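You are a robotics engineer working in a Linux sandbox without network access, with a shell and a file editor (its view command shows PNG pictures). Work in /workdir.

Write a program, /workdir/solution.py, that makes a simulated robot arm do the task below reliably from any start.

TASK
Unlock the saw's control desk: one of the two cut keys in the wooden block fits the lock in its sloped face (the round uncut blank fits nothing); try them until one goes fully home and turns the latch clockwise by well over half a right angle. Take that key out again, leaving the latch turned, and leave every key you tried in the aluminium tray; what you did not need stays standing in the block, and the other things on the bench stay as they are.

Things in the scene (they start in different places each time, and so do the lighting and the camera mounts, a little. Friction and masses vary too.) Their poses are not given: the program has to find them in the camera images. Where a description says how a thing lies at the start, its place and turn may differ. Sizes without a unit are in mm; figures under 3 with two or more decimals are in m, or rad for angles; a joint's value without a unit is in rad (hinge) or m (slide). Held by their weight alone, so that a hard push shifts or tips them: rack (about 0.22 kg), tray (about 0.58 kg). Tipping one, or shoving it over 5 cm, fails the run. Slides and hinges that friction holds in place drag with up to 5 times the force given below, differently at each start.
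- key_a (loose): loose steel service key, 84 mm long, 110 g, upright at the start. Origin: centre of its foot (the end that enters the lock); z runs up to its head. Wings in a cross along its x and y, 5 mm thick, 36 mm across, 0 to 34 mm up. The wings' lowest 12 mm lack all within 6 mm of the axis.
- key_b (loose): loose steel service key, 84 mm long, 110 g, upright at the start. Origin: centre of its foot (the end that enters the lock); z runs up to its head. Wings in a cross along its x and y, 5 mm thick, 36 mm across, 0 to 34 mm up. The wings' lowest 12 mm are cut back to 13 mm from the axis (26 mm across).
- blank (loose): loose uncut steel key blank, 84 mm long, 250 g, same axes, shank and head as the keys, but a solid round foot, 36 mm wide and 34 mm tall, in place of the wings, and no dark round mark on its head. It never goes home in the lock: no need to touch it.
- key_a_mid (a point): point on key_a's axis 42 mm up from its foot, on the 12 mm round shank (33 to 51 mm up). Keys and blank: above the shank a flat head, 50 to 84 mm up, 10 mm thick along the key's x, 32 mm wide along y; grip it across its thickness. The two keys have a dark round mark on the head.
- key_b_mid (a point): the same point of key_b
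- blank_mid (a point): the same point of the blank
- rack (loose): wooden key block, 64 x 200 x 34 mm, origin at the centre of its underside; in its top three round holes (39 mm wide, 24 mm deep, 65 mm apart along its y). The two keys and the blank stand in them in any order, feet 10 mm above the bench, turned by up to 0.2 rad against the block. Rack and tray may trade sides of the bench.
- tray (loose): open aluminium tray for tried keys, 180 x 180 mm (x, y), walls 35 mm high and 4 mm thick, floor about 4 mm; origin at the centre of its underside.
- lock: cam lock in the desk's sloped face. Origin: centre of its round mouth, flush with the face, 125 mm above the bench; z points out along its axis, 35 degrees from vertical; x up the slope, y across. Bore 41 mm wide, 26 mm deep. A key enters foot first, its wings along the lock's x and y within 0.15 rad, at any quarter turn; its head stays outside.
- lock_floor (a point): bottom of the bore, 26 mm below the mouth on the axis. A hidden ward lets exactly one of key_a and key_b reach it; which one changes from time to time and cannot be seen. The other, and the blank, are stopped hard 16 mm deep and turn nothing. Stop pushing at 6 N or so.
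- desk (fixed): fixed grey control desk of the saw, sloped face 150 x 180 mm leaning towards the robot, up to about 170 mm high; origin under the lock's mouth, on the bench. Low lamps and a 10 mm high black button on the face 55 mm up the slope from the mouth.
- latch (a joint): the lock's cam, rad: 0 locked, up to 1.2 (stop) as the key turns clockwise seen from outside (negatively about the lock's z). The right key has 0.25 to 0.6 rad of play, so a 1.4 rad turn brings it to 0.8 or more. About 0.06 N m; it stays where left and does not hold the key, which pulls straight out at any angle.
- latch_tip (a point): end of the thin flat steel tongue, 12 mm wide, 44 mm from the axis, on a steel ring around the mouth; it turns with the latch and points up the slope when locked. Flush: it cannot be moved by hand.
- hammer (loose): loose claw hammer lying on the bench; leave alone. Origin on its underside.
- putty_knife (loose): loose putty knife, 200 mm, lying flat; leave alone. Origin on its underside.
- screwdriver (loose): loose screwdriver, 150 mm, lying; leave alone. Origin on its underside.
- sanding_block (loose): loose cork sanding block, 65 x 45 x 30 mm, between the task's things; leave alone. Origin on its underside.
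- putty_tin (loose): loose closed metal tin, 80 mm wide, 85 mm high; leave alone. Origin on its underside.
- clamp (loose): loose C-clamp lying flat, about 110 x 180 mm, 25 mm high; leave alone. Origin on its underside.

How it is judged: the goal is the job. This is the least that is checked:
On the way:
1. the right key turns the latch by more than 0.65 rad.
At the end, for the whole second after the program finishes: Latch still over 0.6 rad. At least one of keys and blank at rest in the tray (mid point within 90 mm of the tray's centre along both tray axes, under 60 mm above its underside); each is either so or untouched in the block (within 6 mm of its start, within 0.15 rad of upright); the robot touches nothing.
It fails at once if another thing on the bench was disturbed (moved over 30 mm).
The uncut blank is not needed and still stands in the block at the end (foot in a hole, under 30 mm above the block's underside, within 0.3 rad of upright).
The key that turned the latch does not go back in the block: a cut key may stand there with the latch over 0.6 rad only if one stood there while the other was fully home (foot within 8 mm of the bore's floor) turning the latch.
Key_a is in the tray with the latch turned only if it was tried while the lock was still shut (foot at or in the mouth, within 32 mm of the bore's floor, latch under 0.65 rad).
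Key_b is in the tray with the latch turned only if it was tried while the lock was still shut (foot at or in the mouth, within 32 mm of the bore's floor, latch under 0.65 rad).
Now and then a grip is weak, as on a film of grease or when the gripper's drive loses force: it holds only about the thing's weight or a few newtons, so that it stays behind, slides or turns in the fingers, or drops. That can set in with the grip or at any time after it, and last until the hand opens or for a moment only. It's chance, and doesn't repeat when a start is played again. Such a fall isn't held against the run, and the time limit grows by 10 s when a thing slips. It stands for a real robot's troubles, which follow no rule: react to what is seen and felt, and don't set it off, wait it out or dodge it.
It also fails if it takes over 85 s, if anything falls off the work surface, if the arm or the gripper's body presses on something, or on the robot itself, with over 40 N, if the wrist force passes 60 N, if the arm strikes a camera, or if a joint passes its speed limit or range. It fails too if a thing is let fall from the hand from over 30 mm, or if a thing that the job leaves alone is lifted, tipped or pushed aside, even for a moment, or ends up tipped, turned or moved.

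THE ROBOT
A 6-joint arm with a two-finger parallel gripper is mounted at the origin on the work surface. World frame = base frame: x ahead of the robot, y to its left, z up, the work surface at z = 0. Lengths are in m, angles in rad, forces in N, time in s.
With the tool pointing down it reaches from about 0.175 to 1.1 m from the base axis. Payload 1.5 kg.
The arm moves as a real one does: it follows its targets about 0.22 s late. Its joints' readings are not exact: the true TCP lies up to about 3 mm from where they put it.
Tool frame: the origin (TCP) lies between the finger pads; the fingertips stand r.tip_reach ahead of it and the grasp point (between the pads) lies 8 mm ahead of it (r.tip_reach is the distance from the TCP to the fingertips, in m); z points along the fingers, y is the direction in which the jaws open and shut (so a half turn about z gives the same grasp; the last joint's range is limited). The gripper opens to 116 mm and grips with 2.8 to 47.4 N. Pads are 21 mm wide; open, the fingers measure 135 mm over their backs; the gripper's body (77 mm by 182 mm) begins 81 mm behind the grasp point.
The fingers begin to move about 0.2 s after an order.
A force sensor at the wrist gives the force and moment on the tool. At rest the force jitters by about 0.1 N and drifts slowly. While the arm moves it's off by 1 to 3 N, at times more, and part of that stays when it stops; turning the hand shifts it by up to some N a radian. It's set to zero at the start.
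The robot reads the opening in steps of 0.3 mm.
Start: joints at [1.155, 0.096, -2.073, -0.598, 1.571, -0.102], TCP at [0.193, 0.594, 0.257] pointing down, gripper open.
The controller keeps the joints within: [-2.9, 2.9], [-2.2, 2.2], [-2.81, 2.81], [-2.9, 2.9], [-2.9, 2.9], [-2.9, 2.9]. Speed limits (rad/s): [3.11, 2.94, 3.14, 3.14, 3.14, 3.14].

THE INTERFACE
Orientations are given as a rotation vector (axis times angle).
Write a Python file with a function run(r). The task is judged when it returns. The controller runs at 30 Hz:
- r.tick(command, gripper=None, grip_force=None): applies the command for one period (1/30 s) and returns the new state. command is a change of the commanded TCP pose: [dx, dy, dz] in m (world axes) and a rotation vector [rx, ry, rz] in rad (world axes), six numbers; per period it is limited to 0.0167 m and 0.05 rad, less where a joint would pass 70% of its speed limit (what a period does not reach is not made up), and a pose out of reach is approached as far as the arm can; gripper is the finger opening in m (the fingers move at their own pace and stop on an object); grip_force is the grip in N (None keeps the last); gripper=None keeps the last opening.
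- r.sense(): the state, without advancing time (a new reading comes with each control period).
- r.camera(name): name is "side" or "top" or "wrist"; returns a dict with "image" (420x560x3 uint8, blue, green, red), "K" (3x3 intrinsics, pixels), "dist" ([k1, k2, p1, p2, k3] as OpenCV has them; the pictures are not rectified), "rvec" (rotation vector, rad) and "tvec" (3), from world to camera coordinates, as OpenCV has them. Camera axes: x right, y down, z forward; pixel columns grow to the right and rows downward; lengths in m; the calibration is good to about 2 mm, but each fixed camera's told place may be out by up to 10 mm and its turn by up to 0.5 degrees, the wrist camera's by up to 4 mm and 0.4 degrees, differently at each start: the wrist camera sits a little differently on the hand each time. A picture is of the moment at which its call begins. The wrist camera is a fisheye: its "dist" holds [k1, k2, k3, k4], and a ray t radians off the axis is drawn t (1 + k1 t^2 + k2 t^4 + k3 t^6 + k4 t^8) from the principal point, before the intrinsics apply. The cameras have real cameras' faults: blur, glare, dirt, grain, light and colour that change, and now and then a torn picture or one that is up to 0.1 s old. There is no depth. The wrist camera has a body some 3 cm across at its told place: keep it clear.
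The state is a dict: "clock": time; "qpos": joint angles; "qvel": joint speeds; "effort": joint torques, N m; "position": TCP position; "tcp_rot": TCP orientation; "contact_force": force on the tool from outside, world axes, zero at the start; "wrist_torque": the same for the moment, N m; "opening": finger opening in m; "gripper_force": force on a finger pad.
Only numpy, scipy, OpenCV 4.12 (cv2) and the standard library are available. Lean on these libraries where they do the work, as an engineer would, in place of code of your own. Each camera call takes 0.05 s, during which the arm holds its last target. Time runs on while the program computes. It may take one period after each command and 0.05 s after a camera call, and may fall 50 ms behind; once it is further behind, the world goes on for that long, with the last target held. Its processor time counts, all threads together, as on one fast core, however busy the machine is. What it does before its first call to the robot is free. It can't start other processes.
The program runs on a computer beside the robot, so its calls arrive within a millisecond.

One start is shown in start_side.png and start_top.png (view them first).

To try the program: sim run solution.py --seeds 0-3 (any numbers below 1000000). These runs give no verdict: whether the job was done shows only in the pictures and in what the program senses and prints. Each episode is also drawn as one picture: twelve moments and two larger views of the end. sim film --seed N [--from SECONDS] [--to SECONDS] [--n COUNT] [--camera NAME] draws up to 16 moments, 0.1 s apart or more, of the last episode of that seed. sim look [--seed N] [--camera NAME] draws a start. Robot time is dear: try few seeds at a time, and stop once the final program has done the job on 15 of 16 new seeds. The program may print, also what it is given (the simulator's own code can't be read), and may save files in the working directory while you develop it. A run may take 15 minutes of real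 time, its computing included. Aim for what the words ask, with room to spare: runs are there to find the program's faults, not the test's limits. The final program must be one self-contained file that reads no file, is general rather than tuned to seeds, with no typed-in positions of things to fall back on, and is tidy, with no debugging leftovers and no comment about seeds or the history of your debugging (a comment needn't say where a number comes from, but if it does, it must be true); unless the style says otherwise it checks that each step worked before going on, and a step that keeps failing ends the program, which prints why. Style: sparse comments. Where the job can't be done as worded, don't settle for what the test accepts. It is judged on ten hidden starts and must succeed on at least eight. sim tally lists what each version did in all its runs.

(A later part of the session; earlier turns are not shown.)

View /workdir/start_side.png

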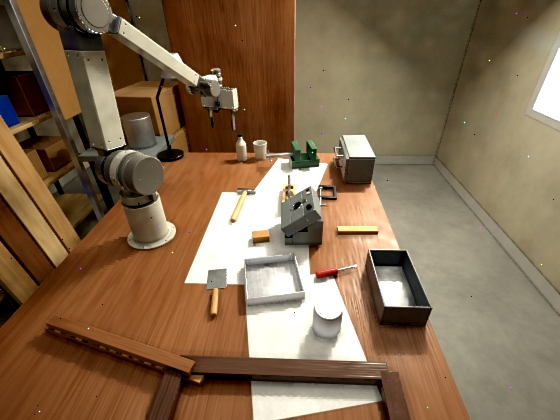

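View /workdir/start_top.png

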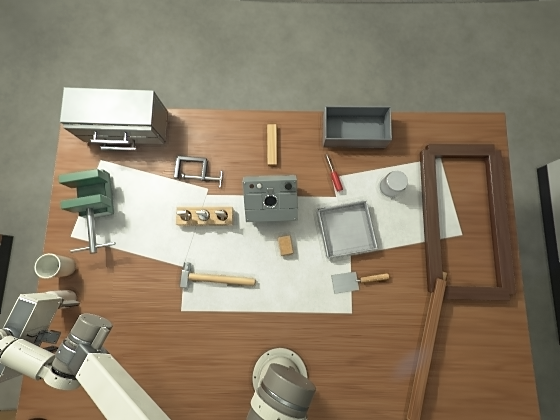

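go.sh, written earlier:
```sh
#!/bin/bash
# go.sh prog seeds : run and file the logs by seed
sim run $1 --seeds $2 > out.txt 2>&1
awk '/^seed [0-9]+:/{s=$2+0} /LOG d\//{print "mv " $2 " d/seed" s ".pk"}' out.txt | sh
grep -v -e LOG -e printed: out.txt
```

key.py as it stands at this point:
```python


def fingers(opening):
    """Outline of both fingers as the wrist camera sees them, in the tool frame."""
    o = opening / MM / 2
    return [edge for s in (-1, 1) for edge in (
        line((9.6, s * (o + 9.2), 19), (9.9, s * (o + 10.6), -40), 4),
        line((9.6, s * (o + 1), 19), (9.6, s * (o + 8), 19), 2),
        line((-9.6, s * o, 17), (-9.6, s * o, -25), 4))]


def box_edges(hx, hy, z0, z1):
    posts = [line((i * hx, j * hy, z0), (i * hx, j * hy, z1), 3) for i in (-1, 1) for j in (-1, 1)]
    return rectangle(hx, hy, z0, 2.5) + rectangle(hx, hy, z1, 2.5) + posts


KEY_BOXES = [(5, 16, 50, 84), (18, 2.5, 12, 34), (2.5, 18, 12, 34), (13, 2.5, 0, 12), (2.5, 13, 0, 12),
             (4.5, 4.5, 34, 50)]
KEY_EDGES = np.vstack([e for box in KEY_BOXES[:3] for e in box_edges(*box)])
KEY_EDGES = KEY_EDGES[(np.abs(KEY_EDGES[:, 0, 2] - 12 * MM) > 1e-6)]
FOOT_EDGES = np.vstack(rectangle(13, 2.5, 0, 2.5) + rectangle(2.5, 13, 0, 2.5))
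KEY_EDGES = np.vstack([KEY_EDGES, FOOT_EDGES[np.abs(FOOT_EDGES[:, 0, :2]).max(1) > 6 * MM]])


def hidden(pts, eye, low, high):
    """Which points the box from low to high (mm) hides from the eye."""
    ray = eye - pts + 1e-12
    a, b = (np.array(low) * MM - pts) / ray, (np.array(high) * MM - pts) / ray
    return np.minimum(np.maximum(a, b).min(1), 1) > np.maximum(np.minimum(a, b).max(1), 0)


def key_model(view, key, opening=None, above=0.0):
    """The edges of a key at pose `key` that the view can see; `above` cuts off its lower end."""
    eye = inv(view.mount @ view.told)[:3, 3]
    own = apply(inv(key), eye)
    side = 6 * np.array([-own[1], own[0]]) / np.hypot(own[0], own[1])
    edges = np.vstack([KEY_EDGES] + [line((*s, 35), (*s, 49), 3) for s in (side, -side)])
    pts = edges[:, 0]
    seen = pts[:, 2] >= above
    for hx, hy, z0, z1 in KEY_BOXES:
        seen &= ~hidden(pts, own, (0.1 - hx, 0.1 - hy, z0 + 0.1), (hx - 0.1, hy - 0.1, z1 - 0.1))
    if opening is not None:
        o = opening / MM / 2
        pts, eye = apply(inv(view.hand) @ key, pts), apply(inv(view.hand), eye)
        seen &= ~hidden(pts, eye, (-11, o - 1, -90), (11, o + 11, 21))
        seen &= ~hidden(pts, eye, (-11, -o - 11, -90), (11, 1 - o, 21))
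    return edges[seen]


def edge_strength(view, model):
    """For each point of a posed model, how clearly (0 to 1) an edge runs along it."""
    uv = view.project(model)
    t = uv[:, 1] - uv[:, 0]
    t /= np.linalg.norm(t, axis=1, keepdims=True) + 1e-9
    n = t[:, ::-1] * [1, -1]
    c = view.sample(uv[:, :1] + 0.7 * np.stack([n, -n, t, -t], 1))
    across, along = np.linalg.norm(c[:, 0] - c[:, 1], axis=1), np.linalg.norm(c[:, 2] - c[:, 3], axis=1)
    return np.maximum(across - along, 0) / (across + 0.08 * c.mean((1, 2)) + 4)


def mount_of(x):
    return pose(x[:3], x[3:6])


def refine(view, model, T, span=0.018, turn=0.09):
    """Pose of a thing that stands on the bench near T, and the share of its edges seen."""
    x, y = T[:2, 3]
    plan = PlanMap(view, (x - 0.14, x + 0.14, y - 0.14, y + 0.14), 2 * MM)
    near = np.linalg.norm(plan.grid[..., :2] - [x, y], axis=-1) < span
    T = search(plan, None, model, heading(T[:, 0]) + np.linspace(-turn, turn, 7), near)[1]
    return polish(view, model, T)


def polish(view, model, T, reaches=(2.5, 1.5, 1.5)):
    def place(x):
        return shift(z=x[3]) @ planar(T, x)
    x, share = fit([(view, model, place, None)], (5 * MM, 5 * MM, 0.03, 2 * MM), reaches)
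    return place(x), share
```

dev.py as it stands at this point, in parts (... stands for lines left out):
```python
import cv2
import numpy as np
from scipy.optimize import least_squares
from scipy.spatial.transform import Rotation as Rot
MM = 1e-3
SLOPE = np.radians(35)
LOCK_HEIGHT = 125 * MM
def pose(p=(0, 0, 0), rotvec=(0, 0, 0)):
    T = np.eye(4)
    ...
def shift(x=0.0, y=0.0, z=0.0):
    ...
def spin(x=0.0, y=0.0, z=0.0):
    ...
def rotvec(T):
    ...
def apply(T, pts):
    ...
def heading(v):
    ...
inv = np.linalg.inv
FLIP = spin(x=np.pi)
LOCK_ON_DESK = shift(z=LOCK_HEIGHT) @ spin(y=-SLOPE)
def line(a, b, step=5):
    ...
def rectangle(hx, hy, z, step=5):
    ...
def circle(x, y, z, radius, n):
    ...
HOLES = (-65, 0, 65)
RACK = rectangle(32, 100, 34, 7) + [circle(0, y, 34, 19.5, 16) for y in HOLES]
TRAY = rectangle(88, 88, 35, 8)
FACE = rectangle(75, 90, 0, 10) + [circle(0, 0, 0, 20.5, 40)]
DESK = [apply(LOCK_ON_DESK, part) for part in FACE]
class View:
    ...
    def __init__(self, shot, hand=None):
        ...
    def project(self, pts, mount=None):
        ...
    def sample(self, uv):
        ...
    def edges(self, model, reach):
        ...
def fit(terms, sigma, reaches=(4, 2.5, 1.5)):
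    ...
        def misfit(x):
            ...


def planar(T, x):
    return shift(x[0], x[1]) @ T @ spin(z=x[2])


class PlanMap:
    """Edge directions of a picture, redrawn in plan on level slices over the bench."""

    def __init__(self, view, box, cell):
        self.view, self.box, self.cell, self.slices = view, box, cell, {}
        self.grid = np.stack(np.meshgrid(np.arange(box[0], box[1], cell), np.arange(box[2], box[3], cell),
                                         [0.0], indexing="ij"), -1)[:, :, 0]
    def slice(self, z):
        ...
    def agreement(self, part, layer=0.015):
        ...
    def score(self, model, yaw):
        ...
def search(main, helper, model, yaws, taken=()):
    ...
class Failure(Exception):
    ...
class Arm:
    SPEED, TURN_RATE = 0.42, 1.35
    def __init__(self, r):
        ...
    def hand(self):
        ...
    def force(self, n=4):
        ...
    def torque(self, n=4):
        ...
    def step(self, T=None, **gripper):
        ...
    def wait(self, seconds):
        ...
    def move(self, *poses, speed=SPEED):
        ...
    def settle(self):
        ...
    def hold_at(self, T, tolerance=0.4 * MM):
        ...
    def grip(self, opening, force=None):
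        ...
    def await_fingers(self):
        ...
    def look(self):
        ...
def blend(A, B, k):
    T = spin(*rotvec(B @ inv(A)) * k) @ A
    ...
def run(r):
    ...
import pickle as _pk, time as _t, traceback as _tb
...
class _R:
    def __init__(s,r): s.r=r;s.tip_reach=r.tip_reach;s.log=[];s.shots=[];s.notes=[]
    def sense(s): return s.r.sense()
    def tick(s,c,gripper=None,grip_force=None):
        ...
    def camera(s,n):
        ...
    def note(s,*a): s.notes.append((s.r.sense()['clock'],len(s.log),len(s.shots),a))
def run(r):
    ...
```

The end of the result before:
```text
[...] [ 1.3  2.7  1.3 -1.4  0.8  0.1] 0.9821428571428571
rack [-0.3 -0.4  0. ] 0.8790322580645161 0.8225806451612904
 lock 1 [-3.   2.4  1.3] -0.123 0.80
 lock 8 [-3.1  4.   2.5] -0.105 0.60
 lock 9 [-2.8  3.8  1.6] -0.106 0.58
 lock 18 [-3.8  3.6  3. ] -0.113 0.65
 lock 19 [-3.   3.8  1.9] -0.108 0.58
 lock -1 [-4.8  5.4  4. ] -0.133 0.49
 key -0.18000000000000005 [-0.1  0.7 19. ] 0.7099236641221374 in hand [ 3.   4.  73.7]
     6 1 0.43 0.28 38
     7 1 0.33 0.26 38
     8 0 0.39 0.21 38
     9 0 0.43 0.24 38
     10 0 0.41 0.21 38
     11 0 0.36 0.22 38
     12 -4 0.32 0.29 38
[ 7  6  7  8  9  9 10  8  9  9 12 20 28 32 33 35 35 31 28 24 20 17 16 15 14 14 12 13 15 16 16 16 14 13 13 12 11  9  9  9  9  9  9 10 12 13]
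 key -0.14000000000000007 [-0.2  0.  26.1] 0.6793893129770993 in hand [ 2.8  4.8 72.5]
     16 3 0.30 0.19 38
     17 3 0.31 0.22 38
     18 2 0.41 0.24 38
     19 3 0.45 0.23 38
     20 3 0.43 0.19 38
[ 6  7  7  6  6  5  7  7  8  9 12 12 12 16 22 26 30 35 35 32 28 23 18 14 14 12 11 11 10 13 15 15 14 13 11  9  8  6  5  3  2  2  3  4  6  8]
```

```bash
cd /workdir; cat > solution.py <<'E'
"""Try the cut keys in the desk's lock, turn the latch, and leave the tried keys in the tray.

Things are found by fitting edge models to wrist pictures. Poses are 4x4 matrices.
"""
from itertools import product

import cv2
import numpy as np
from numpy.linalg import inv, norm
from scipy.spatial.transform import Rotation

MM = 1e-3
RATE = 30


class Failure(Exception):
    """A step cannot be done."""


class KeyLost(Exception):
    """The key has left the fingers."""


# ---------------------------------------------------------------- poses

def pose(p=(0, 0, 0), turn=(0, 0, 0)):
    T = np.eye(4)
    T[:3, :3] = cv2.Rodrigues(np.array(turn, float))[0]
    T[:3, 3] = p
    return T


def shift(x=0.0, y=0.0, z=0.0):
    return pose((x, y, z))


def spin(x=0.0, y=0.0, z=0.0):
    return pose(turn=(x, y, z))


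def nudge(x):
    return pose(x[:3], x[3:])


def rotvec(T):
    return Rotation.from_matrix(T[:3, :3]).as_rotvec()


def apply(T, pts):
    return pts @ T[:3, :3].T + T[:3, 3]


def heading(v):
    return np.arctan2(v[1], v[0])


def wrap(angle):
    return (angle + np.pi) % (2 * np.pi) - np.pi


def displaced(T, move, turn=(0, 0, 0)):
    """T moved along, and turned about, the world's axes."""
    return pose(T[:3, 3] + move, turn) @ shift(*-T[:3, 3]) @ T


def at_height(T, z):
    return shift(z=z - T[2, 3]) @ T


FLIP = spin(x=np.pi)
ALONG_KEY = spin(z=np.pi / 2) @ FLIP  # tool axes in a key's frame when the jaws span its thickness
GRIP_HEIGHT = 73 * MM  # from a key's foot to the TCP
HEAD_GRIP = shift(z=GRIP_HEIGHT) @ ALONG_KEY
LOCK_ON_DESK = shift(z=125 * MM) @ spin(y=-np.radians(35))
WARD_DEPTH, HOME_DEPTH = 16 * MM, 26 * MM
TRAY_FLOOR = 4 * MM

SURVEY = shift(0.39, 0, 0.30) @ FLIP
BENCH = (0.25, 0.85, -0.55, 0.55)
TRAVEL_HEIGHT = 0.21
OPEN, GRIP_FORCE = 50 * MM, 40


# ---------------------------------------------------------------- edge models
# An edge is an array (n, 2, 3): points on it, each with a neighbour 1 mm along it.
# A model is a list of edges. Arguments are in mm, the arrays in m.

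def line(a, b, step):
    a, b = np.array(a, float), np.array(b, float)
    n = max(2, round(norm(b - a) / step))
    p = a + np.outer((np.arange(n) + 0.5) / n, b - a)
    return np.stack([p, p + (b - a) / norm(b - a)], 1) * MM


def rectangle(hx, hy, z, step):
    corners = [(hx, hy, z), (-hx, hy, z), (-hx, -hy, z), (hx, -hy, z)]
    return [line(corners[i - 1], corners[i], step) for i in range(4)]


def circle(x, y, z, radius, n):
    a = (np.arange(n)[:, None] + 0.5) * 2 * np.pi / n + [0, 1 / radius]
    return np.stack([x + radius * np.cos(a), y + radius * np.sin(a), z + 0 * a], -1) * MM


def cuboid(hx, hy, z0, z1):
    posts = [line((i * hx, j * hy, z0), (i * hx, j * hy, z1), 2.5) for i, j in product((-1, 1), repeat=2)]
    return rectangle(hx, hy, z0, 2.5) + rectangle(hx, hy, z1, 2.5) + posts


def fingers(opening):
    """Outline of both fingers as the wrist camera sees them, in the tool frame."""
    o = opening / MM / 2
    return [edge for s in (-1, 1) for edge in (
        line((9.6, s * (o + 9.2), 19), (9.9, s * (o + 10.6), -40), 4),
        line((9.6, s * (o + 1), 19), (9.6, s * (o + 8), 19), 2),
        line((-9.6, s * o, 17), (-9.6, s * o, -25), 4))]


HOLES = (-65, 0, 65)
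RACK = rectangle(32, 100, 34, 7) + [circle(0, y, 34, 19.5, 16) for y in HOLES]
TRAY = rectangle(88, 88, 35, 8)
FACE = rectangle(75, 90, 0, 10) + [circle(0, 0, 0, 20.5, 48)]
LAMPS = [circle(58.5, 60, 1, 7.8, 12), circle(58.5, 35, 2, 7.8, 12)]
DESK = [apply(LOCK_ON_DESK, edge) for edge in FACE]
DESK_CLOSE = [apply(LOCK_ON_DESK, edge) for edge in FACE + LAMPS]
TONGUE = [line((27, y, 0), (43, y, 0), 1.5) for y in (-6, 6)] + [line((44, -5, 0), (44, 5, 0), 2)]

# Half widths, bottom and top of the head, the wings, the part of the foot both keys share, and the shank.
KEY_BOXES = [(5, 16, 50, 84), (18, 2.5, 12, 34), (2.5, 18, 12, 34),
             (13, 2.5, 0, 12), (2.5, 13, 0, 12), (4.5, 4.5, 34, 50)]
KEY_EDGES = np.vstack([edge for box in KEY_BOXES[:3] for edge in cuboid(*box)
                       if not np.allclose(edge[:, 0, 2], 12 * MM)]
                      + rectangle(13, 2.5, 0, 2.5) + rectangle(2.5, 13, 0, 2.5))

# How a key can lie on a flat surface, its foot towards +x and its middle over the origin:
# on two wings, or on one wing and the end of its head.
LYING = [shift(z=height * MM) @ spin(y=-np.pi / 2 - dip) @ spin(z=roll) @ shift(z=-42 * MM)
         for roll, dip, height in ((np.pi / 4, 0, 14.6), (-np.pi / 4, 0, 14.6),
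                                   (0, 0.26, 15.4), (np.pi / 2, 0.04, 17.7))]


def hidden(pts, eye, low, high):
    """Which points the box from low to high (mm) hides from the eye."""
    ray = eye - pts + 1e-12
    a, b = (np.array(low) * MM - pts) / ray, (np.array(high) * MM - pts) / ray
    return np.minimum(np.maximum(a, b).min(1), 1) > np.maximum(np.minimum(a, b).max(1), 0)


def behind_key(pts, eye):
    return np.any([hidden(pts, eye, (0.1 - hx, 0.1 - hy, z0 + 0.1), (hx - 0.1, hy - 0.1, z1 - 0.1))
                   for hx, hy, z0, z1 in KEY_BOXES], 0)


def key_edges(view, key, above=0.0):
    """The edges of a key at this pose that show in the view, from `above` its foot upwards."""
    eye = apply(inv(key), view.eye)
    side = 6 * np.array([-eye[1], eye[0]]) / norm(eye[:2])
    edges = np.vstack([KEY_EDGES] + [line((*s, 35), (*s, 49), 2.5) for s in (side, -side)])
    pts = edges[:, 0]
    return edges[(pts[:, 2] >= above) & ~behind_key(pts, eye) & ~view.behind_hand(apply(key, pts))]


# ---------------------------------------------------------------- pictures

class View:
    """One picture and its camera. Wrist views also know the hand; `mount` corrects their told pose."""

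    def __init__(self, shot, hand=None, opening=None, mount=np.eye(4)):
        self.image = cv2.GaussianBlur(shot["image"].astype(np.float32), (0, 0), 0.7)
        self.K, self.dist = np.array(shot["K"]), np.ravel(shot["dist"])
        self.told = pose(np.ravel(shot["tvec"]), np.ravel(shot["rvec"]))
        self.hand, self.opening, self.mount = hand, opening, mount

    @property
    def eye(self):
        return inv(self.mount @ self.told)[:3, 3]

    def project(self, pts):
        c = apply(self.mount @ self.told, pts)
        rho, k = np.hypot(c[..., 0], c[..., 1]) + 1e-12, self.dist
        if self.hand is None:
            t = rho / np.maximum(c[..., 2], MM)
            t = t * np.polyval([k[4], k[1], k[0], 1], t * t)
        else:
            t = np.arctan2(rho, c[..., 2])
            t = t * np.polyval([k[3], k[2], k[1], k[0], 1], t * t)
        return c[..., :2] * (t / rho)[..., None] * np.diag(self.K)[:2] + self.K[:2, 2]

    def sample(self, uv):
        return cv2.remap(self.image, uv.astype(np.float32), None, cv2.INTER_LINEAR,
                         borderMode=cv2.BORDER_REPLICATE)

    def colours(self, pts):
        return self.sample(self.project(pts))

    def behind_hand(self, pts):
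        o = self.opening / MM / 2
        pts, eye = apply(inv(self.hand), pts), apply(inv(self.hand), self.eye)
        return (hidden(pts, eye, (-11, o - 1, -90), (11, o + 11, 21))
                | hidden(pts, eye, (-11, -o - 11, -90), (11, 1 - o, 21))
                | hidden(pts, eye, (-40, -92, -150), (42, 92, -70)))

    def directions(self, edges):
        uv = self.project(edges)
        along = uv[:, 1] - uv[:, 0]
        along /= norm(along, axis=1, keepdims=True) + 1e-9
        return uv[:, 0], along, along[:, ::-1] * [1, -1]

    def strength(self, edges):
        """How clearly (0 to 1) the picture shows these edges, on average."""
        if len(edges) == 0:
            return 0.0
        uv, t, n = self.directions(edges)
        c = self.sample(uv[:, None] + 0.7 * np.stack([n, -n, t, -t], 1))
        across, along = norm(c[:, 0] - c[:, 1], axis=1), norm(c[:, 2] - c[:, 3], axis=1)
        return np.mean(np.maximum(across - along, 0) / (across + 0.08 * c.mean((1, 2)) + 4))

    def match(self, edges, reach):
        """For each model point: its normal, the picture's edge within `reach` pixels, and a weight."""
        uv, _, normal = self.directions(edges)
        s = np.arange(-reach - 1, reach + 1.01, 0.25)
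        profile = self.sample(uv[:, None] + s[:, None] * normal[:, None])
        g, s = norm(profile[:, 4:] - profile[:, :-4], axis=2), s[2:-2]
        peak = (g[:, 1:-1] >= g[:, :-2]) & (g[:, 1:-1] >= g[:, 2:])
        merit = peak * g[:, 1:-1] * np.exp(-0.5 * (s[1:-1] / (0.7 * reach)) ** 2)
        i, k = np.arange(len(g)), merit.argmax(1) + 1
        a, b, c = g[i, k - 1], g[i, k], g[i, k + 1]
        offset = s[k] + 0.125 * np.clip((c - a) / np.maximum(2 * b - a - c, 1e-3), -1, 1)
        return normal, uv + offset[:, None] * normal, peak.any(1) * b / (b + 15)


def fit(sightings, place, sigma, reaches=(2.5, 1.5, 1.5)):
    """Find x, with prior 0 +- sigma, so that each (view, edges) posed at place(x, view) fits its picture.

    Returns x and the share of the model's points that then lie on an edge.
    """
    sigma = np.array(sigma, float)
    x = np.zeros(len(sigma))
    for reach in reaches:
        matches = [view.match(apply(place(x, view), edges), reach) for view, edges in sightings]

        def misfit(x):
            return np.concatenate([((view.project(apply(place(x, view), edges[:, 0])) - uv) * normal).sum(1)
                                   for (view, edges), (normal, uv, _) in zip(sightings, matches)])

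        weight = np.concatenate([m[2] for m in matches])
        d = misfit(x)
        J = np.stack([(misfit(x + 0.01 * s) - d) / 0.01 for s in np.diag(sigma)], 1)
        step = np.zeros(len(x))
        for _ in range(6):
            w = weight / (1 + ((d + J @ step) / (0.3 * reach)) ** 2) ** 2
            step = -np.linalg.solve(J.T @ (J * w[:, None]) + np.eye(len(x)), J.T @ (w * d) + x / sigma)
        x = x + step * sigma
    return x, np.mean((np.abs(d + J @ step) < 0.8) & (weight > 0.15))


def fit_standing(view, edges, T, span=8 * MM):
    """Pose of a thing that stands level near T, and the share of its edges seen."""
    steps = np.arange(-span, span + 1e-9, 2 * MM)
    T = max((shift(x, y) @ T @ spin(z=yaw) for x, y, yaw in product(steps, steps, (-0.03, 0, 0.03))),
            key=lambda T: view.strength(apply(T, edges)))

    def place(x, _=None):
        return shift(*x[:3]) @ T @ spin(z=x[3])

    x, share = fit([(view, edges)], place, (5 * MM, 5 * MM, 2 * MM, 0.03))
    return place(x), share


def fit_key(views, key, sigma, above=0.0):
    """Refine a key's pose about its middle; returns it with the strength of its edges."""
    def place(x, _=None):
        return key @ shift(z=42 * MM) @ nudge(x) @ shift(z=-42 * MM)

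    x, _ = fit([(view, key_edges(view, key, above)) for view in views], place, sigma)
    return place(x), key_strength(views, place(x), above)


def key_strength(views, key, above=0.0):
    return np.mean([view.strength(apply(key, key_edges(view, key, above))) for view in views])


def plan_grid(box, cell):
    return np.stack(np.meshgrid(np.arange(box[0], box[1], cell), np.arange(box[2], box[3], cell), [0.0],
                                indexing="ij"), -1)[:, :, 0]


class PlanMap:
    """Edge directions of a picture, redrawn in plan on level slices over the bench."""

    def __init__(self, view, box, cell, layer):
        self.view, self.cell, self.layer = view, cell, layer
        self.grid, self.slices = plan_grid(box, cell), {}

    def slice(self, level):
        if level not in self.slices:
            plan = self.view.colours(self.grid + [0, 0, level * self.layer])
            gx, gy = cv2.Sobel(plan, -1, 0, 1, scale=1 / 8), cv2.Sobel(plan, -1, 1, 0, scale=1 / 8)
            xx, yy, xy = (cv2.transform(a, np.ones((1, 3))) for a in (gx * gx, gy * gy, gx * gy))
            scale = xx + yy + 0.5 * cv2.blur(xx + yy, (7, 7)) + 12
            self.slices[level] = (xx - yy) / scale, 2 * xy / scale
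        return self.slices[level]

    def agreement(self, edges):
        """How well the edges agree with the picture, for their origin at each cell."""
        t = (edges[:, 1] - edges[:, 0]) / MM
        cells = np.round(edges[:, 0] / [self.cell, self.cell, self.layer]).astype(int)
        h, w = self.grid.shape[:2]
        total = np.zeros((h, w), np.float32)
        for (i, j, level), (tx, ty, _) in zip(cells, t):
            c, s = self.slice(level)
            src = np.s_[max(i, 0):h + min(i, 0), max(j, 0):w + min(j, 0)]
            dst = np.s_[max(-i, 0):h + min(-i, 0), max(-j, 0):w + min(-j, 0)]
            total[dst] += cv2.addWeighted(c[src], ty * ty - tx * tx, s[src], -2 * tx * ty, 0)
        return total / len(edges)

    def score(self, model, yaw):
        """Geometric mean over the model's edges, so that all of them have to be there."""
        parts = [self.agreement(apply(spin(z=yaw), edge[::2])) for edge in model]
        return np.exp(np.log(np.maximum(parts, 0.03)).mean(0))


def search_bench(wrist, top, model, taken):
    """Best place for the model in the wrist map; the less exactly placed top camera only votes."""
    free = np.ones(wrist.grid.shape[:2], bool)
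    for T in taken:
        free &= norm(wrist.grid[..., :2] - T[:2, 3], axis=-1) > 0.15
    found = []
    for yaw in np.arange(-0.54, 0.55, 0.06):
        score = free * wrist.score(model, yaw) * (0.3 + cv2.dilate(top.score(model, yaw), np.ones((11, 11))))
        cell = np.unravel_index(score.argmax(), score.shape)
        found.append((score[cell], pose(wrist.grid[cell], (0, 0, yaw))))
    return max(found, key=lambda f: f[0])


def calibrate(views):
    """Correction of the wrist camera's told pose, from where the fingers appear."""
    x, share = fit([(view, np.vstack(fingers(view.opening))) for view in views],
                   lambda x, view: inv(view.told) @ nudge(x) @ view.told @ view.hand,
                   [2 * MM] * 3 + [0.004] * 3, (4, 3, 2, 1.5))
    return nudge(x), share


def mark_darkness(view, key):
    """How much darker the middle of the head's visible face is than the rest of that face."""
    key = max((key @ spin(z=yaw) for yaw in np.arange(-0.24, 0.25, 0.04)),
              key=lambda K: key_strength([view], K, 50 * MM))
    x = 5 * np.sign(apply(inv(key), view.eye)[0])
    spot, around = (np.array([[(x, radius * np.cos(a), 68 + radius * np.sin(a))
                               for a in np.arange(12) * np.pi / 6]]) * MM for radius in (3, 12))
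    spot, around = (np.median(view.colours(apply(key, pts)).mean(2)) for pts in (spot, around))
    return 1 - spot / around


def hole_darkness(view, key):
    """Log darkness where a key leaves its hole open and the blank's foot fills it."""
    pts = np.array([[(i * 10, j * 10, 30) for i, j in product((-1, 1), repeat=2)]]) * MM
    return -np.log(np.median(view.colours(apply(key, pts)).mean(2)) + 1)


def key_slide(views, grip):
    """How far the held key has slid out of the fingers; `grip` is the hand's pose on the key."""
    slides = np.arange(-16, 31) * MM

    def clarity(view, slide):
        key = view.hand @ inv(grip) @ shift(z=-slide)
        edges = key_edges(view, key)
        return view.strength(apply(key, edges[np.abs(edges[:, 1, 0] - edges[:, 0, 0]) > 0.9 * MM]))

    score = np.array([np.mean([clarity(view, s) for view in views]) for s in slides])
    return slides[np.argmax(score + 0.05 * (np.abs(slides) < 2.5 * MM))]


def latch_angle(views, lock):
    """The angle at which the latch's tongue shows best, and how clearly."""
    def clarity(angle):
        return np.mean([view.strength(apply(lock @ spin(z=-angle), edge)) for view in views for edge in TONGUE])

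    angle = max(np.arange(-0.04, 1.28, 0.02), key=clarity)
    return angle, clarity(angle)


def changes(before, after):
    """Map over the bench of what differs between two views from one place, with its grid."""
    grid = plan_grid(BENCH, 3 * MM) + [0, 0, 15 * MM]
    a, b = (np.log(view.colours(grid) + 20) for view in (before, after))
    trend = cv2.medianBlur(np.clip((b - a) * 100 + 128, 0, 255).astype(np.uint8), 41)
    b = b - (trend.astype(np.float32) - 128) / 100
    cross = cv2.getStructuringElement(cv2.MORPH_CROSS, (3, 3))
    change = np.maximum(np.maximum(b - cv2.dilate(a, cross), cv2.erode(a, cross) - b), 0).mean(2)
    for view in (before, after):
        change[view.behind_hand(grid.reshape(-1, 3)).reshape(change.shape)] = 0
    return np.minimum(change, 0.25), grid


def search_key(views, near, floor):
    """Pose of a key that lies or stands on a level floor near a point, and the strength of its edges."""
    x, y = near[:2]
    plan = PlanMap(views[0], (x - 0.09, x + 0.09, y - 0.09, y + 0.09), 1.5 * MM, 4 * MM)
    close = norm(plan.grid[..., :2] - [x, y], axis=-1) < 0.045
    found = []
    for rest, turn in [(rest, 2 * np.pi) for rest in LYING] + [(np.eye(4), np.pi)]:
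        for yaw in np.arange(0, turn, np.pi / 20):
            key = shift(z=floor) @ spin(z=yaw) @ rest
            score = close * plan.agreement(apply(key, key_edges(views[0], shift(x, y) @ key)[::2]))
            key = shift(*plan.grid[np.unravel_index(score.argmax(), score.shape)]) @ key
            found.append((key_strength(views, key), key))
    found.sort(key=lambda f: -f[0])
    sigma = [3 * MM] * 3 + [0.06] * 3
    return max((fit_key(views, key, sigma) for _, key in found[:16]), key=lambda f: f[1])


# ---------------------------------------------------------------- the arm

class Arm:
    SPEED, TURN_RATE, RAMP, LAG = 0.42, 1.35, 8, 0.22

    def __init__(self, r):
        self.r, self.state = r, r.sense()
        self.target = self.hand
        self.wrenches = [np.zeros(6)]
        self.mount = np.eye(4)
        self.holding = False

    @property
    def hand(self):
        return pose(self.state["position"], self.state["tcp_rot"])

    def force(self, n=4):
        return np.mean(self.wrenches[-n:], 0)[:3]

    def torque(self, n=4):
        return np.mean(self.wrenches[-n:], 0)[3:]

    def step(self, T=None, **gripper):
        T = self.target if T is None else T
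        move, turn = T[:3, 3] - self.target[:3, 3], rotvec(T @ inv(self.target))
        part = 1 / max(1, norm(move) / 0.016, norm(turn) / 0.049)
        self.state = self.r.tick(np.r_[move, turn] * part, **gripper)
        self.target = displaced(self.target, move * part, turn * part)
        self.wrenches.append(np.r_[self.state["contact_force"], self.state["wrist_torque"]])
        if self.holding and self.state["opening"] < 6 * MM:
            self.holding = False
            raise KeyLost

    def wait(self, seconds):
        for _ in range(round(seconds * RATE)):
            self.step()

    def move(self, *poses, speed=SPEED, guard=25):
        """Run through the poses, rounding the corners; backs off and returns False on a bump of `guard` N."""
        steps, last = [], self.target
        for T in poses:
            move, turn = T[:3, 3] - last[:3, 3], rotvec(T @ inv(last))
            n = int(np.ceil(RATE * max(norm(move) / speed, norm(turn) / self.TURN_RATE, 0.01)))
            steps += [np.r_[move, turn] / n] * n
            last = T
        steps = np.apply_along_axis(np.convolve, 0, steps, np.ones(self.RAMP) / self.RAMP)
        calm, trail = self.force(), [self.hand] * 3
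        for step in steps:
            self.step(displaced(self.target, step[:3], step[3:]))
            trail.append(self.hand)
            if norm(self.force(2) - calm) > guard:
                for _ in range(8):
                    self.step(trail[-4])
                return False
        self.step(last)
        return True

    def travel(self, *poses):
        if not self.move(*poses):
            raise Failure("the hand ran into something")

    def settle(self):
        """Wait for the arm to stop, then take up any motion the controller left out."""
        for i in range(30):
            self.step()
            if i >= 5 and np.abs(self.state["qvel"]).max() < 0.02:
                break
        goal, hand = self.target, self.hand
        if norm(goal[:3, 3] - hand[:3, 3]) > 6 * MM or norm(rotvec(goal @ inv(hand))) > 0.015:
            self.target = hand
            self.travel(goal)
            self.wait(0.4)

    def trim(self, T):
        """Settle, and correct the target until the measured position is T's."""
        self.settle()
        for _ in range(15):
            error = T[:3, 3] - self.hand[:3, 3]
            if norm(error) < 0.7 * MM:
                break
            self.step(shift(*error * 0.1) @ self.target)

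    def feel(self, direction, distance, speed, limit=3.0):
        """Creep along a direction until something pushes back, giving way sideways.

        speed: a function of the distance gone. Returns the distance at which steady
        resistance began (None if it never did) and whether it grew to `limit` N.
        """
        calm, start, sent, touch = self.force(6), self.hand[:3, 3], 0.0, None
        for _ in range(12 * RATE):
            advance = min(speed(sent) / RATE, distance + 1.5 * MM - sent)
            sent += advance
            self.step(shift(*direction * advance + self.give(calm, direction)) @ self.target)
            gone = (self.hand[:3, 3] - start) @ direction
            if -(self.force(2) - calm) @ direction > limit:
                self.step(shift(*-direction * (sent - gone + 0.5 * MM)) @ self.target)
                return gone, True
            if -(self.force(5) - calm) @ direction < 1.2:
                touch = None
            elif touch is None:
                touch = gone - 0.5 * MM
            if gone > distance or (touch is not None and gone > touch + 4 * MM):
                break
        return touch, False

    def give(self, calm, axis, slack=2.5):
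        """A small step that relieves side forces beyond `slack` N."""
        side = self.force(3) - calm
        side -= axis * (side @ axis)
        return side * np.clip(norm(side) - slack, 0, 8) / (norm(side) + 1e-9) * 0.02 * MM

    def jaws(self, opening, wait=True):
        self.holding = False
        self.step(gripper=opening, grip_force=GRIP_FORCE)
        seen = []
        while wait and len(seen) < 2 * RATE and (len(seen) < 10 or np.ptp(seen[-3:]) > 0.4 * MM):
            self.step()
            seen.append(self.state["opening"])
        return self.state["opening"]

    def look(self):
        self.state = self.r.sense()
        return View(self.r.camera("wrist"), self.hand, self.state["opening"], self.mount)


def last_joint(T):
    """Roughly the last joint's angle for a hand pose near the vertical."""
    return wrap(heading(T[:2, 3]) - 0.13 - heading(T[:, 0]))


# ---------------------------------------------------------------- the job

class Key:
    def __init__(self, place):
        self.pose = place  # where it last stood or lay
        self.where = "rack"  # rack, lock, loose, hand or tray
        self.grip = None  # the hand's pose in the key's frame
        self.tried = False


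class Job:
    def __init__(self, r):
        self.arm = Arm(r)
        self.keys = []
        self.unlocked = False

    def say(self, text):
        print(f"{self.arm.state['clock']:5.1f} s  {text}")

    @property
    def lock(self):
        return self.desk @ LOCK_ON_DESK

    def run(self):
        self.survey()
        self.inspect_rack()
        for key in self.keys + self.keys:
            key.tried = False
            self.deal_with(key)
            if self.unlocked:
                self.arm.travel(at_height(self.arm.target, 0.17))
                self.arm.settle()
                return
        raise Failure("neither key turned the latch, each tried twice")

    def deal_with(self, key):
        """Try a key and leave it in the tray, fetching it again if it gets away."""
        for _ in range(7):
            try:
                if key.where == "tray" and key.tried:
                    return
                self.pick(key)
                if not key.tried and self.held_by_head(key):
                    self.try_in_lock(key)
                self.put_in_tray(key)
            except KeyLost:
                self.say("the key is not in the fingers")
                self.find(key)
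        raise Failure("the key keeps getting away")

    def fly(self, T):
        """Go to T over the things on the bench, turning the way the last joint can."""
        arm = self.arm
        path = [at_height(P, max(P[2, 3], TRAVEL_HEIGHT)) for P in (arm.target, T)]
        if abs(last_joint(path[0]) - last_joint(path[1])) > 2.2:
            middle = (path[0][:3, 3] + path[1][:3, 3]) / 2
            yaw = heading(middle) - (last_joint(path[0]) + last_joint(path[1])) / 2
            path.insert(1, pose(middle, (0, 0, yaw)) @ FLIP)
        arm.travel(*path, T)

    # ---- looking

    def survey(self):
        arm = self.arm
        views = [arm.look()]
        arm.travel(SURVEY)
        arm.settle()
        for _ in range(3):
            views.append(arm.look())
            arm.mount, share = calibrate(views)
            self.empty_bench = view = arm.look()
            maps = [PlanMap(v, BENCH, 3 * MM, 17 * MM) for v in (view, View(arm.r.camera("top")))]
            found, scores = [], []
            for model in (DESK, RACK, TRAY):
                score, T = search_bench(*maps, model, found)
                found.append(at_height(fit_standing(view, np.vstack(model), T, 2 * MM)[0], 0))
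                scores.append(score)
            if min(scores) > 0.11 and share > 0.5:
                self.desk, self.rack, self.tray = found
                return
        raise Failure("cannot make out the desk, the block, the tray and the fingers")

    def inspect_rack(self):
        """Place the block exactly and tell the two keys from the blank."""
        arm = self.arm
        overhead = self.rack @ shift(0, -0.082, 0.135) @ ALONG_KEY
        arm.jaws(OPEN, wait=False)
        arm.travel(at_height(overhead, 0.125) @ shift(y=-0.14))
        arm.settle()
        aslant = [arm.look(), arm.look()]
        arm.travel(overhead)
        arm.settle()
        for _ in range(3):
            views = [arm.look(), arm.look()]
            arm.mount, _ = calibrate([self.empty_bench, aslant[0], views[0]])
            for view in aslant + views + [self.empty_bench]:
                view.mount = arm.mount
            rack, share = max((fit_standing(view, np.vstack(RACK), self.rack) for view in views),
                              key=lambda f: f[1])
            if share > 0.55:
                break
        else:
            raise Failure("cannot make out the block from close by")
        self.rack = rack
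        places = [rack @ shift(0, y * MM, 10 * MM) for y in HOLES]
        marks = [np.mean([mark_darkness(view, K) for view in aslant]) for K in places]
        holes = [np.mean([hole_darkness(view, K) for view in views]) for K in places]
        blank = np.argmin(np.add(marks, 0.5 * np.array(holes)))
        self.say(f"the blank is in hole {blank}; marks {np.round(marks, 2)}, holes {np.round(holes, 2)}")
        self.keys = [Key(K) for i, K in enumerate(places) if i != blank]

    def locate_lock(self, views, key):
        found = []
        for view in views:
            edges = np.vstack(DESK_CLOSE)
            pts, held = apply(self.desk, edges[:, 0]), inv(view.hand @ inv(key.grip))
            clear = ~view.behind_hand(pts) & ~behind_key(apply(held, pts), apply(held, view.eye))
            found.append(fit_standing(view, edges[clear], self.desk, 6 * MM))
        desk, share = max(found, key=lambda f: f[1])
        if share > 0.55:
            self.desk = desk
        return share > 0.55

    # ---- picking up

    @staticmethod
    def held_by_head(key):
        return key.grip[2, 2] < -0.97 and abs(key.grip[0, 1]) > 0.97

    def pick(self, key):
        if key.where == "lock" or key.pose[2, 2] > 0.85:
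            self.pick_standing(key)
        else:
            self.pick_lying(key)

    def pick_standing(self, key):
        arm = self.arm
        if key.where != "lock" and abs(last_joint(key.pose @ HEAD_GRIP) + 1.2) > 1.65:
            key.pose = key.pose @ spin(z=np.pi)
        hover = key.pose @ shift(z=45 * MM) @ HEAD_GRIP
        arm.jaws(OPEN, wait=False)
        if norm(hover[:3, 3] - arm.target[:3, 3]) < 0.11:
            arm.travel(hover)
        else:
            self.fly(hover)
        arm.settle()
        views = [arm.look(), arm.look()]
        if key.where == "rack":
            guess = max((key.pose @ spin(z=yaw) for yaw in np.arange(-0.28, 0.29, 0.04)),
                        key=lambda K: key_strength(views, K, 25 * MM))
            place, clarity = fit_key(views, guess, (0.5 * MM, 0.5 * MM, 0.01 * MM, 1e-4, 1e-4, 0.1), 25 * MM)
        else:
            place, clarity = fit_key(views, key.pose, (2 * MM, 2 * MM, 0.01 * MM, 1e-4, 1e-4, 0.1))
        self.say(f"pick {key.where} clarity {clarity:.2f} {(inv(key.pose) @ place)[:3, 3] * 1e3}")
        if clarity < 0.15:
            raise KeyLost
        grasp = place @ HEAD_GRIP
        if abs(last_joint(grasp)) > 2.75:
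            grasp = grasp @ spin(z=-np.sign(last_joint(grasp)) * (abs(last_joint(grasp)) - 2.75))
        if not arm.move(grasp, speed=0.1, guard=8):
            arm.travel(hover)
            raise KeyLost
        arm.trim(grasp)
        key.pose = grasp @ inv(HEAD_GRIP)
        self.close_on(key)
        if key.where == "lock":
            self.pull_out(key)
        else:
            self.lift(key)

    def close_on(self, key):
        """Shut the fingers on the head of the key that stands at key.pose."""
        arm = self.arm
        if not 8 * MM < arm.jaws(0) < 13 * MM:
            arm.jaws(OPEN)
            arm.travel(arm.target @ shift(z=-45 * MM))
            raise KeyLost
        arm.holding = True
        key.grip = HEAD_GRIP @ shift(*(inv(arm.hand) @ key.pose @ HEAD_GRIP)[:3, 3] * [-1, 0, -1])

    def lift(self, key):
        """Lift a standing key; if it slides in the fingers, set it back and grip it afresh."""
        arm = self.arm
        grasp = arm.target
        for _ in range(3):
            arm.travel(shift(z=45 * MM) @ grasp)
            arm.wait(0.15)
            slide = key_slide([arm.look(), arm.look()], key.grip)
            self.say(f"lift slide {slide * 1e3:.0f} force {arm.state['gripper_force']:.1f}")
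            if slide < 6 * MM:
                key.where = "hand"
                return
            self.say(f"the key slid {slide / MM:.0f} mm in the fingers")
            arm.move(shift(z=slide + 4 * MM) @ grasp, speed=0.04, guard=5)
            arm.jaws(22 * MM)
            arm.move(grasp, speed=0.08, guard=8)
            arm.trim(grasp)
            self.close_on(key)
        raise Failure("the key keeps sliding out of the fingers")

    def clearance(self, T):
        """Least distance from the open hand at T to the bench, the desk, the block and the tray's walls."""
        body = product(np.linspace(-38, 38, 5), np.linspace(-91, 91, 11), (-73, -105, -140))
        tips = product((-10, 0, 10), (-33, -23, 23, 33), np.linspace(-70, 19, 10))
        camera = product((65, 100), (-18, 18), (-145, -180))
        pts = apply(T, np.array([*body, *tips, *camera]) * MM)
        boxes = [(self.lock, (0, 0, -40), (75, 90, 40)), (self.desk, (0, 0, 30), (70, 85, 30)),
                 (self.rack, (0, 0, 17), (32, 100, 17)), (self.rack, (0, 0, 64), (10, 83, 30))]
        boxes += [(self.tray @ spin(z=i * np.pi / 2), (88, 0, 17), (2, 90, 18)) for i in range(4)]
        gaps = [norm(np.maximum(np.abs(apply(inv(F), pts) / MM - centre) - half, 0), axis=1).min() * MM
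                for F, centre, half in boxes]
        return min(gaps)

    def pick_lying(self, key):
        """Grip a fallen key; one that is yet to be tried aslant by its head, so that it can be stood up."""
        arm = self.arm
        floor = TRAY_FLOOR if self.over_tray(key.pose[:3, 3]) else 0
        options = []
        for rank, (lean, up) in enumerate([(0, 66), (0, 20), (0.4, 66), (-0.4, 20), (0.8, 66), (-0.8, 20)] if key.tried
                                          else [(0.75, 68), (0.55, 68), (0.95, 68), (0, 66), (0, 20), (-0.6, 20)]):
            point = apply(key.pose, np.array([0, 0, up * MM]))
            point[2] = max(point[2] - 3 * MM, floor + 11 * MM * (np.cos(lean) + abs(np.sin(lean))) + 3 * MM)
            for half_turn in (0, np.pi):
                T = (pose(point, (0, 0, heading(-key.pose[:, 2]))) @ spin(y=-lean) @ FLIP
                     @ spin(z=half_turn) @ shift(z=-8 * MM))
                gap = min(self.clearance(T), self.clearance(T @ shift(z=-0.03)))
                if abs(last_joint(T)) < 2.5 and gap > 2 * MM:
                    options.append((rank + 0.1 * half_turn + 2 * (gap < 6 * MM), T))
        if not options:
            raise Failure("the fallen key lies where the fingers cannot get at it")
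        grasp = min(options, key=lambda o: o[0])[1]
        arm.jaws(46 * MM, wait=False)
        self.fly(grasp @ shift(z=-0.05))
        arm.settle()
        arm.move(grasp, speed=0.05, guard=6)
        arm.settle()
        if arm.jaws(0) < 8 * MM:
            raise KeyLost
        arm.holding = True
        key.grip, key.where = inv(key.pose) @ arm.hand, "hand"
        self.say(f"lying grip {arm.state['opening'] * 1e3:.1f}")
        arm.move(shift(z=0.04) @ arm.target, speed=0.12)

    # ---- at the lock

    def key_depth(self, key):
        return -(inv(self.lock) @ self.arm.hand @ inv(key.grip))[2, 3]

    def try_in_lock(self, key):
        arm = self.arm
        ready = self.lock @ shift(z=36 * MM) @ HEAD_GRIP
        self.fly(ready @ shift(z=-0.012))
        arm.travel(ready)
        arm.settle()
        for _ in range(4):
            views = [arm.look(), arm.look()]
            if self.locate_lock(views, key):
                break
        else:
            raise Failure("cannot make out the lock")
        slide = key_slide(views, key.grip)
        self.say(f"lock slide {slide * 1e3:.0f}")
        sure = abs(slide) < 4 * MM
        if not sure:
            self.say(f"the key slid {slide / MM:.0f} mm in the fingers")
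            key.grip = shift(z=slide) @ key.grip
        depth, firm = self.seat(key)
        self.say(f"the key stops {depth / MM:.1f} mm deep")
        if not (firm and sure) or arm.state["gripper_force"] < GRIP_FORCE / 2:
            self.regrip(key)
        if depth > 20 * MM or not (firm and sure):
            self.unlocked = self.turn(key)
        key.tried = True
        self.pull_out(key)

    def seat(self, key):
        """Feel the key into the bore, trying around the mouth if it catches on the rim."""
        arm = self.arm
        stops = []
        for dx, dy in np.array([(0, 0), (0, 3), (0, -3), (2.5, 0), (-2.5, 0), (0, 6), (0, -6)]) * MM:
            start = self.lock @ shift(dx, dy, 5 * MM) @ key.grip
            arm.move(start, speed=0.1, guard=6)
            arm.trim(start)
            begin = self.key_depth(key)

            def speed(gone):
                near = np.abs(begin + gone - np.array([0, WARD_DEPTH, HOME_DEPTH])).min() < 1.8 * MM
                return 5 * MM if near or begin + gone > HOME_DEPTH else 14 * MM

            gone, firm = arm.feel(-self.lock[:3, 2], HOME_DEPTH + 4 * MM - begin, speed)
            depth = self.key_depth(key) if gone is None else begin + gone
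            stops.append(depth)
            key.pose = self.lock @ shift(z=-depth)
            same = sum(abs(d - depth) < MM for d in stops)
            if depth > 14 * MM or (depth > 9 * MM and same >= 3):
                key.where = "lock"
                return depth, firm
            self.say(f"the key catches {depth / MM:.1f} mm deep")
            arm.move(arm.target @ shift(z=-self.key_depth(key) - 5 * MM), speed=0.06)
        raise Failure("the key does not enter the lock")

    def regrip(self, key):
        """Grip the seated key afresh, opening only so far that the fingers still cradle its head."""
        arm = self.arm
        self.say("gripping the key afresh")
        grasp = key.pose @ HEAD_GRIP
        arm.jaws(17 * MM)
        arm.move(grasp, speed=0.05, guard=8)
        arm.trim(grasp)
        self.close_on(key)

    def turn(self, key):
        """Turn the seated key to the latch's stop. True if the latch has turned."""
        arm = self.arm
        axis = -self.lock[:3, 2]
        for attempt in range(3):
            arm.step(shift(*-axis * 0.7 * MM) @ arm.target)
            arm.wait(0.2)
            centre = apply(arm.target @ inv(key.grip), np.zeros(3))
            calm, rest, angle, torques, stopped, pried = arm.force(), arm.torque(), 0.0, [], False, False
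            while angle < 1.95 and not (stopped or pried):
                rate = min(0.004 * (len(torques) + 1), 0.035 if angle < 1.3 else 0.014)
                angle += rate
                give = arm.give(calm, axis, 3.0)
                centre = centre + give
                arm.step(pose(centre, axis * rate) @ shift(*give - centre) @ arm.target)
                torques.append((arm.torque(2) - rest) @ axis)
                stopped = angle > 1.3 and -torques[-1] > max(-np.median(torques[-20:-4]), 0) + 0.15
                pried = arm.state["opening"] > 13 * MM or -torques[-1] > 0.8
            back = 0.35 if pried else 0.08
            arm.move(pose(centre, -axis * back) @ shift(*-centre) @ arm.target)
            arm.settle()
            key.pose = arm.hand @ inv(key.grip)
            latch, clarity = latch_angle([arm.look(), arm.look()], self.lock)
            self.say(f"turned {angle:.2f} rad, stop felt: {stopped}, latch seen at {latch:.2f} rad ({clarity:.2f})")
            if (latch > 0.9 and (stopped or not pried)) or (stopped and clarity < 0.2):
                return True
            if not pried and latch < 0.15:
                return False
            arm.move(pose(centre, axis * (back - angle)) @ shift(*-centre) @ arm.target)
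            arm.settle()
            key.pose = arm.hand @ inv(key.grip)
            self.regrip(key)
        raise Failure("the latch does not turn far enough")

    def pull_out(self, key):
        arm = self.arm
        axis, calm = self.lock[:3, 2], arm.force()
        for i in range(24):
            arm.step(shift(*axis * min(0.3 * (i + 1), 1.6) * MM + arm.give(calm, axis)) @ arm.target)
            if norm(arm.force(2) - calm) > 35:
                raise Failure("the key is stuck in the lock")
        arm.travel(shift(*axis * 30 * MM) @ arm.target)
        key.where = "hand"

    # ---- at the tray

    def over_tray(self, point):
        return np.abs(apply(inv(self.tray), point)[:2]).max() < 86 * MM

    def put_in_tray(self, key):
        """Set the key down in the tray: upright if the grip allows it and lying otherwise."""
        arm = self.arm
        others = [k.pose @ [0, 0, 42 * MM, 1] for k in self.keys if k is not key and k.where == "tray"]
        spot = max((self.tray @ shift(0, y, TRAY_FLOOR) for y in (-0.035, 0.035)),
                   key=lambda T: min([norm(T[:3, 3] - p[:3]) for p in others], default=0))
        if self.held_by_head(key):
            rest = spot
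        elif key.tried or key.grip[2, 2] > -0.4:
            rest = at_height(arm.hand @ inv(key.grip), key.pose[2, 3] + TRAY_FLOOR)
            rest = shift(*spot[:2, 3] - apply(rest, np.array([0, 0, 42 * MM]))[:2]) @ rest
            rest = displaced(rest @ shift(z=42 * MM), np.zeros(3),
                             (0, 0, wrap(2 * heading(spot[:, 0]) - 2 * heading(rest[:, 2])) / 2)) @ shift(z=-42 * MM)
        else:
            rest = min((spot @ spin(z=yaw) for yaw in np.arange(0, 2 * np.pi, 0.2)),
                       key=lambda K: abs(last_joint(K @ key.grip)) - 100 * min(self.clearance(K @ key.grip), 0.02))
        self.fly(shift(z=36 * MM) @ rest @ key.grip)
        arm.settle()
        slide = key_slide([arm.look()], key.grip) if self.held_by_head(key) else 0
        self.say(f"tray slide {slide * 1e3:.0f}")
        near = 36 * MM - max(slide, 0) - 5 * MM
        gone, firm = arm.feel(np.array([0, 0, -1.0]), 50 * MM, lambda s: 45 * MM if s < near else 7 * MM)
        self.say(f"set down {gone} {firm}")
        key.pose, key.where = rest, "tray"
        arm.jaws(OPEN if arm.state["opening"] > 15 * MM else 36 * MM)
        arm.travel(arm.target @ shift(z=-45 * MM))
        if not key.tried:
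            self.look_for(key, rest[:3, 3])

    # ---- a lost key

    def find(self, key):
        """Find out where a key has got to."""
        arm = self.arm
        arm.jaws(OPEN, wait=False)
        if key.where in ("rack", "lock") and self.still_there(key):
            return
        self.fly(SURVEY)
        arm.settle()
        change, grid = changes(self.empty_bench, arm.look())
        known = [k.pose for k in self.keys if k is not key and k.where == "tray"] + [self.lock]
        known += [self.rack @ shift(y=y * MM) for y in HOLES]
        eye = self.empty_bench.eye
        for T, up in product(known, (0, 0.03, 0.06, 0.09)):
            p = T[:3, 3] + T[:3, 2] * up
            p = eye + (p - eye) * (eye[2] - 15 * MM) / (eye[2] - p[2])
            change[norm(grid - p, axis=-1) < 28 * MM] *= 0.5
        heat = cv2.GaussianBlur(change, (0, 0), 6)
        for _ in range(3):
            point = grid[np.unravel_index(heat.argmax(), heat.shape)]
            self.say(f"candidate {point} {heat.max():.3f}")
            if self.look_for(key, point):
                return
            heat[norm(grid - point, axis=-1) < 0.06] = 0
        raise Failure("cannot find the fallen key")

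    def still_there(self, key):
        """Whether the key stayed behind in the block or the lock, where it may lean."""
        arm = self.arm
        if key.where == "rack":
            base, above, guesses = key.pose, 25 * MM, [key.pose]
        else:
            turned = self.lock @ spin(z=heading((inv(self.lock) @ key.pose)[:, 0]))
            base, above = turned @ shift(z=-WARD_DEPTH), 26 * MM
            guesses = [self.lock @ shift(x=-2 * MM) @ spin(y=-lean) @ shift(z=-depth) @ inv(self.lock) @ turned
                       for depth, lean in product((WARD_DEPTH, HOME_DEPTH), np.arange(0, 0.45, 0.05))]
        arm.travel(base @ shift(z=45 * MM) @ HEAD_GRIP)
        arm.settle()
        views = [arm.look(), arm.look()]
        guess = max((K @ spin(z=yaw) for K, yaw in product(guesses, (-0.2, -0.1, 0, 0.1, 0.2))),
                    key=lambda K: key_strength(views, K, above))
        place, clarity = fit_key(views, guess, (MM, MM, 0.1 * MM, 0.02, 0.02, 0.1), above)
        self.say(f"still there? {clarity:.2f}")
        if clarity > 0.22:
            key.pose = place if key.where == "lock" else key.pose
        return clarity > 0.22

    def look_for(self, key, point):
        """Look closely, from two places, for the key near a point."""
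        arm = self.arm
        views = []
        for side in (0, 1):
            T = pose((*point[:2], 0.12), (0, 0, heading(point) - 0.13)) @ shift(-0.07 - 0.04 * side, 0.06 * side) @ FLIP
            while self.clearance(T) < 0.015:
                T = shift(z=0.01) @ T
            (arm.travel if side else self.fly)(T)
            arm.settle()
            views.append(arm.look())
        place, clarity = search_key(views, point, TRAY_FLOOR if self.over_tray(point) else 0)
        self.say(f"look_for {clarity:.2f} {place[:3, 3]} {place[:3, 2]}")
        if clarity < 0.2:
            return False
        key.pose = place
        key.where = "tray" if self.over_tray(apply(place, np.array([0, 0, 42 * MM]))) else "loose"
        return True


def run(r):
    job = Job(r)
    try:
        job.run()
        job.say("done: the latch is turned and the tried keys are in the tray")
    except Failure as why:
        job.say(f"stopped: {why}")
E
cat > mk.sh <<'E'
cat solution.py $1 logger.py > dev.py
E
sh mk.sh; ./go.sh dev.py 2-5
```

```text
seed 2: ran (29.37 s, 0.58 s of it while the program computed)
  peaks (forces smoothed over 0.04 s; joint_speed as a share of its limit): {'wrist_N': 33.25, 'joint_speed': 0.55}
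      6.3 s  the blank is in hole 1; marks [ 0.27 -0.01  0.31], holes [-4.25 -4.79 -4.14]
      7.1 s  pick rack clarity 0.37 [ 1.39090682e-01  6.02898957e-02 -1.12000379e-05]
      9.8 s  lift slide -2 force 39.8
     11.7 s  lock slide -2
     16.6 s  the key stops 24.8 mm deep
     20.4 s  turned 1.95 rad, stop felt: False, latch seen at 1.02 rad (0.22)
     24.3 s  tray slide -5
     26.2 s  set down 0.03967701177421175 True
     28.1 s  done: the latch is turned and the tried keys are in the tray
seed 3: ran (28.03 s, 0.58 s of it while the program computed)
  peaks (forces smoothed over 0.04 s; joint_speed as a share of its limit): {'wrist_N': 16.01, 'joint_speed': 0.61}
      6.2 s  the blank is in hole 0; marks [0.01 0.3  0.26], holes [-4.68 -3.83 -4.06]
      7.2 s  pick rack clarity 0.35 [-5.89904128e-02  4.11802274e-02 -3.87542206e-06]
      9.9 s  lift slide -1 force 40.0
     11.7 s  lock slide -2
     16.4 s  the key stops 25.1 mm deep
     19.8 s  turned 1.73 rad, stop felt: True, latch seen at 1.24 rad (0.40)
     23.1 s  tray slide -4
     24.9 s  set down 0.03866718971789217 True
     26.7 s  done: the latch is turned and the tried keys are in the tray
seed 4: ran (29.23 s, 0.58 s of it while the program computed)
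  peaks (forces smoothed over 0.04 s; joint_speed as a share of its limit): {'wrist_N': 10.46, 'joint_speed': 0.51}
      6.4 s  the blank is in hole 1; marks [ 0.42 -0.01  0.41], holes [-4.   -4.57 -3.96]
      7.3 s  pick rack clarity 0.36 [-2.58342600e-02  2.00880153e-01 -2.64002319e-05]
      9.9 s  lift slide 2 force 40.0
     11.9 s  lock slide 2
     16.8 s  the key stops 25.8 mm deep
     20.1 s  turned 1.75 rad, stop felt: True, latch seen at 1.22 rad (0.60)
     24.0 s  tray slide 2
     26.1 s  set down 0.03988870111060021 True
     27.9 s  done: the latch is turned and the tried keys are in the tray
seed 5: ran (28.52 s, 0.57 s of it while the program computed)
  peaks (forces smoothed over 0.04 s; joint_speed as a share of its limit): {'wrist_N': 22.79, 'joint_speed': 0.65}
      6.0 s  the blank is in hole 0; marks [-0.01  0.39  0.42], holes [-4.61 -3.81 -4.17]
      7.1 s  pick rack clarity 0.33 [ 1.82179805e-01  7.68049593e-03 -2.22635526e-06]
      9.8 s  lift slide -2 force 39.9
     11.9 s  lock slide -2
     16.5 s  the key stops 24.6 mm deep
     19.9 s  turned 1.73 rad, stop felt: True, latch seen at 1.22 rad (0.19)
     23.5 s  tray slide -1
     25.4 s  set down 0.039755755722540004 True
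     27.2 s  done: the latch is turned and the tried keys are in the tray
seed 2 drawn, picture: /workdir/pics/film_20_2.png
seed 3 drawn, picture: /workdir/pics/film_20_3.png
seed 4 drawn, picture: /workdir/pics/film_20_4.png
seed 5 drawn, picture: /workdir/pics/film_20_5.png
4 run
```

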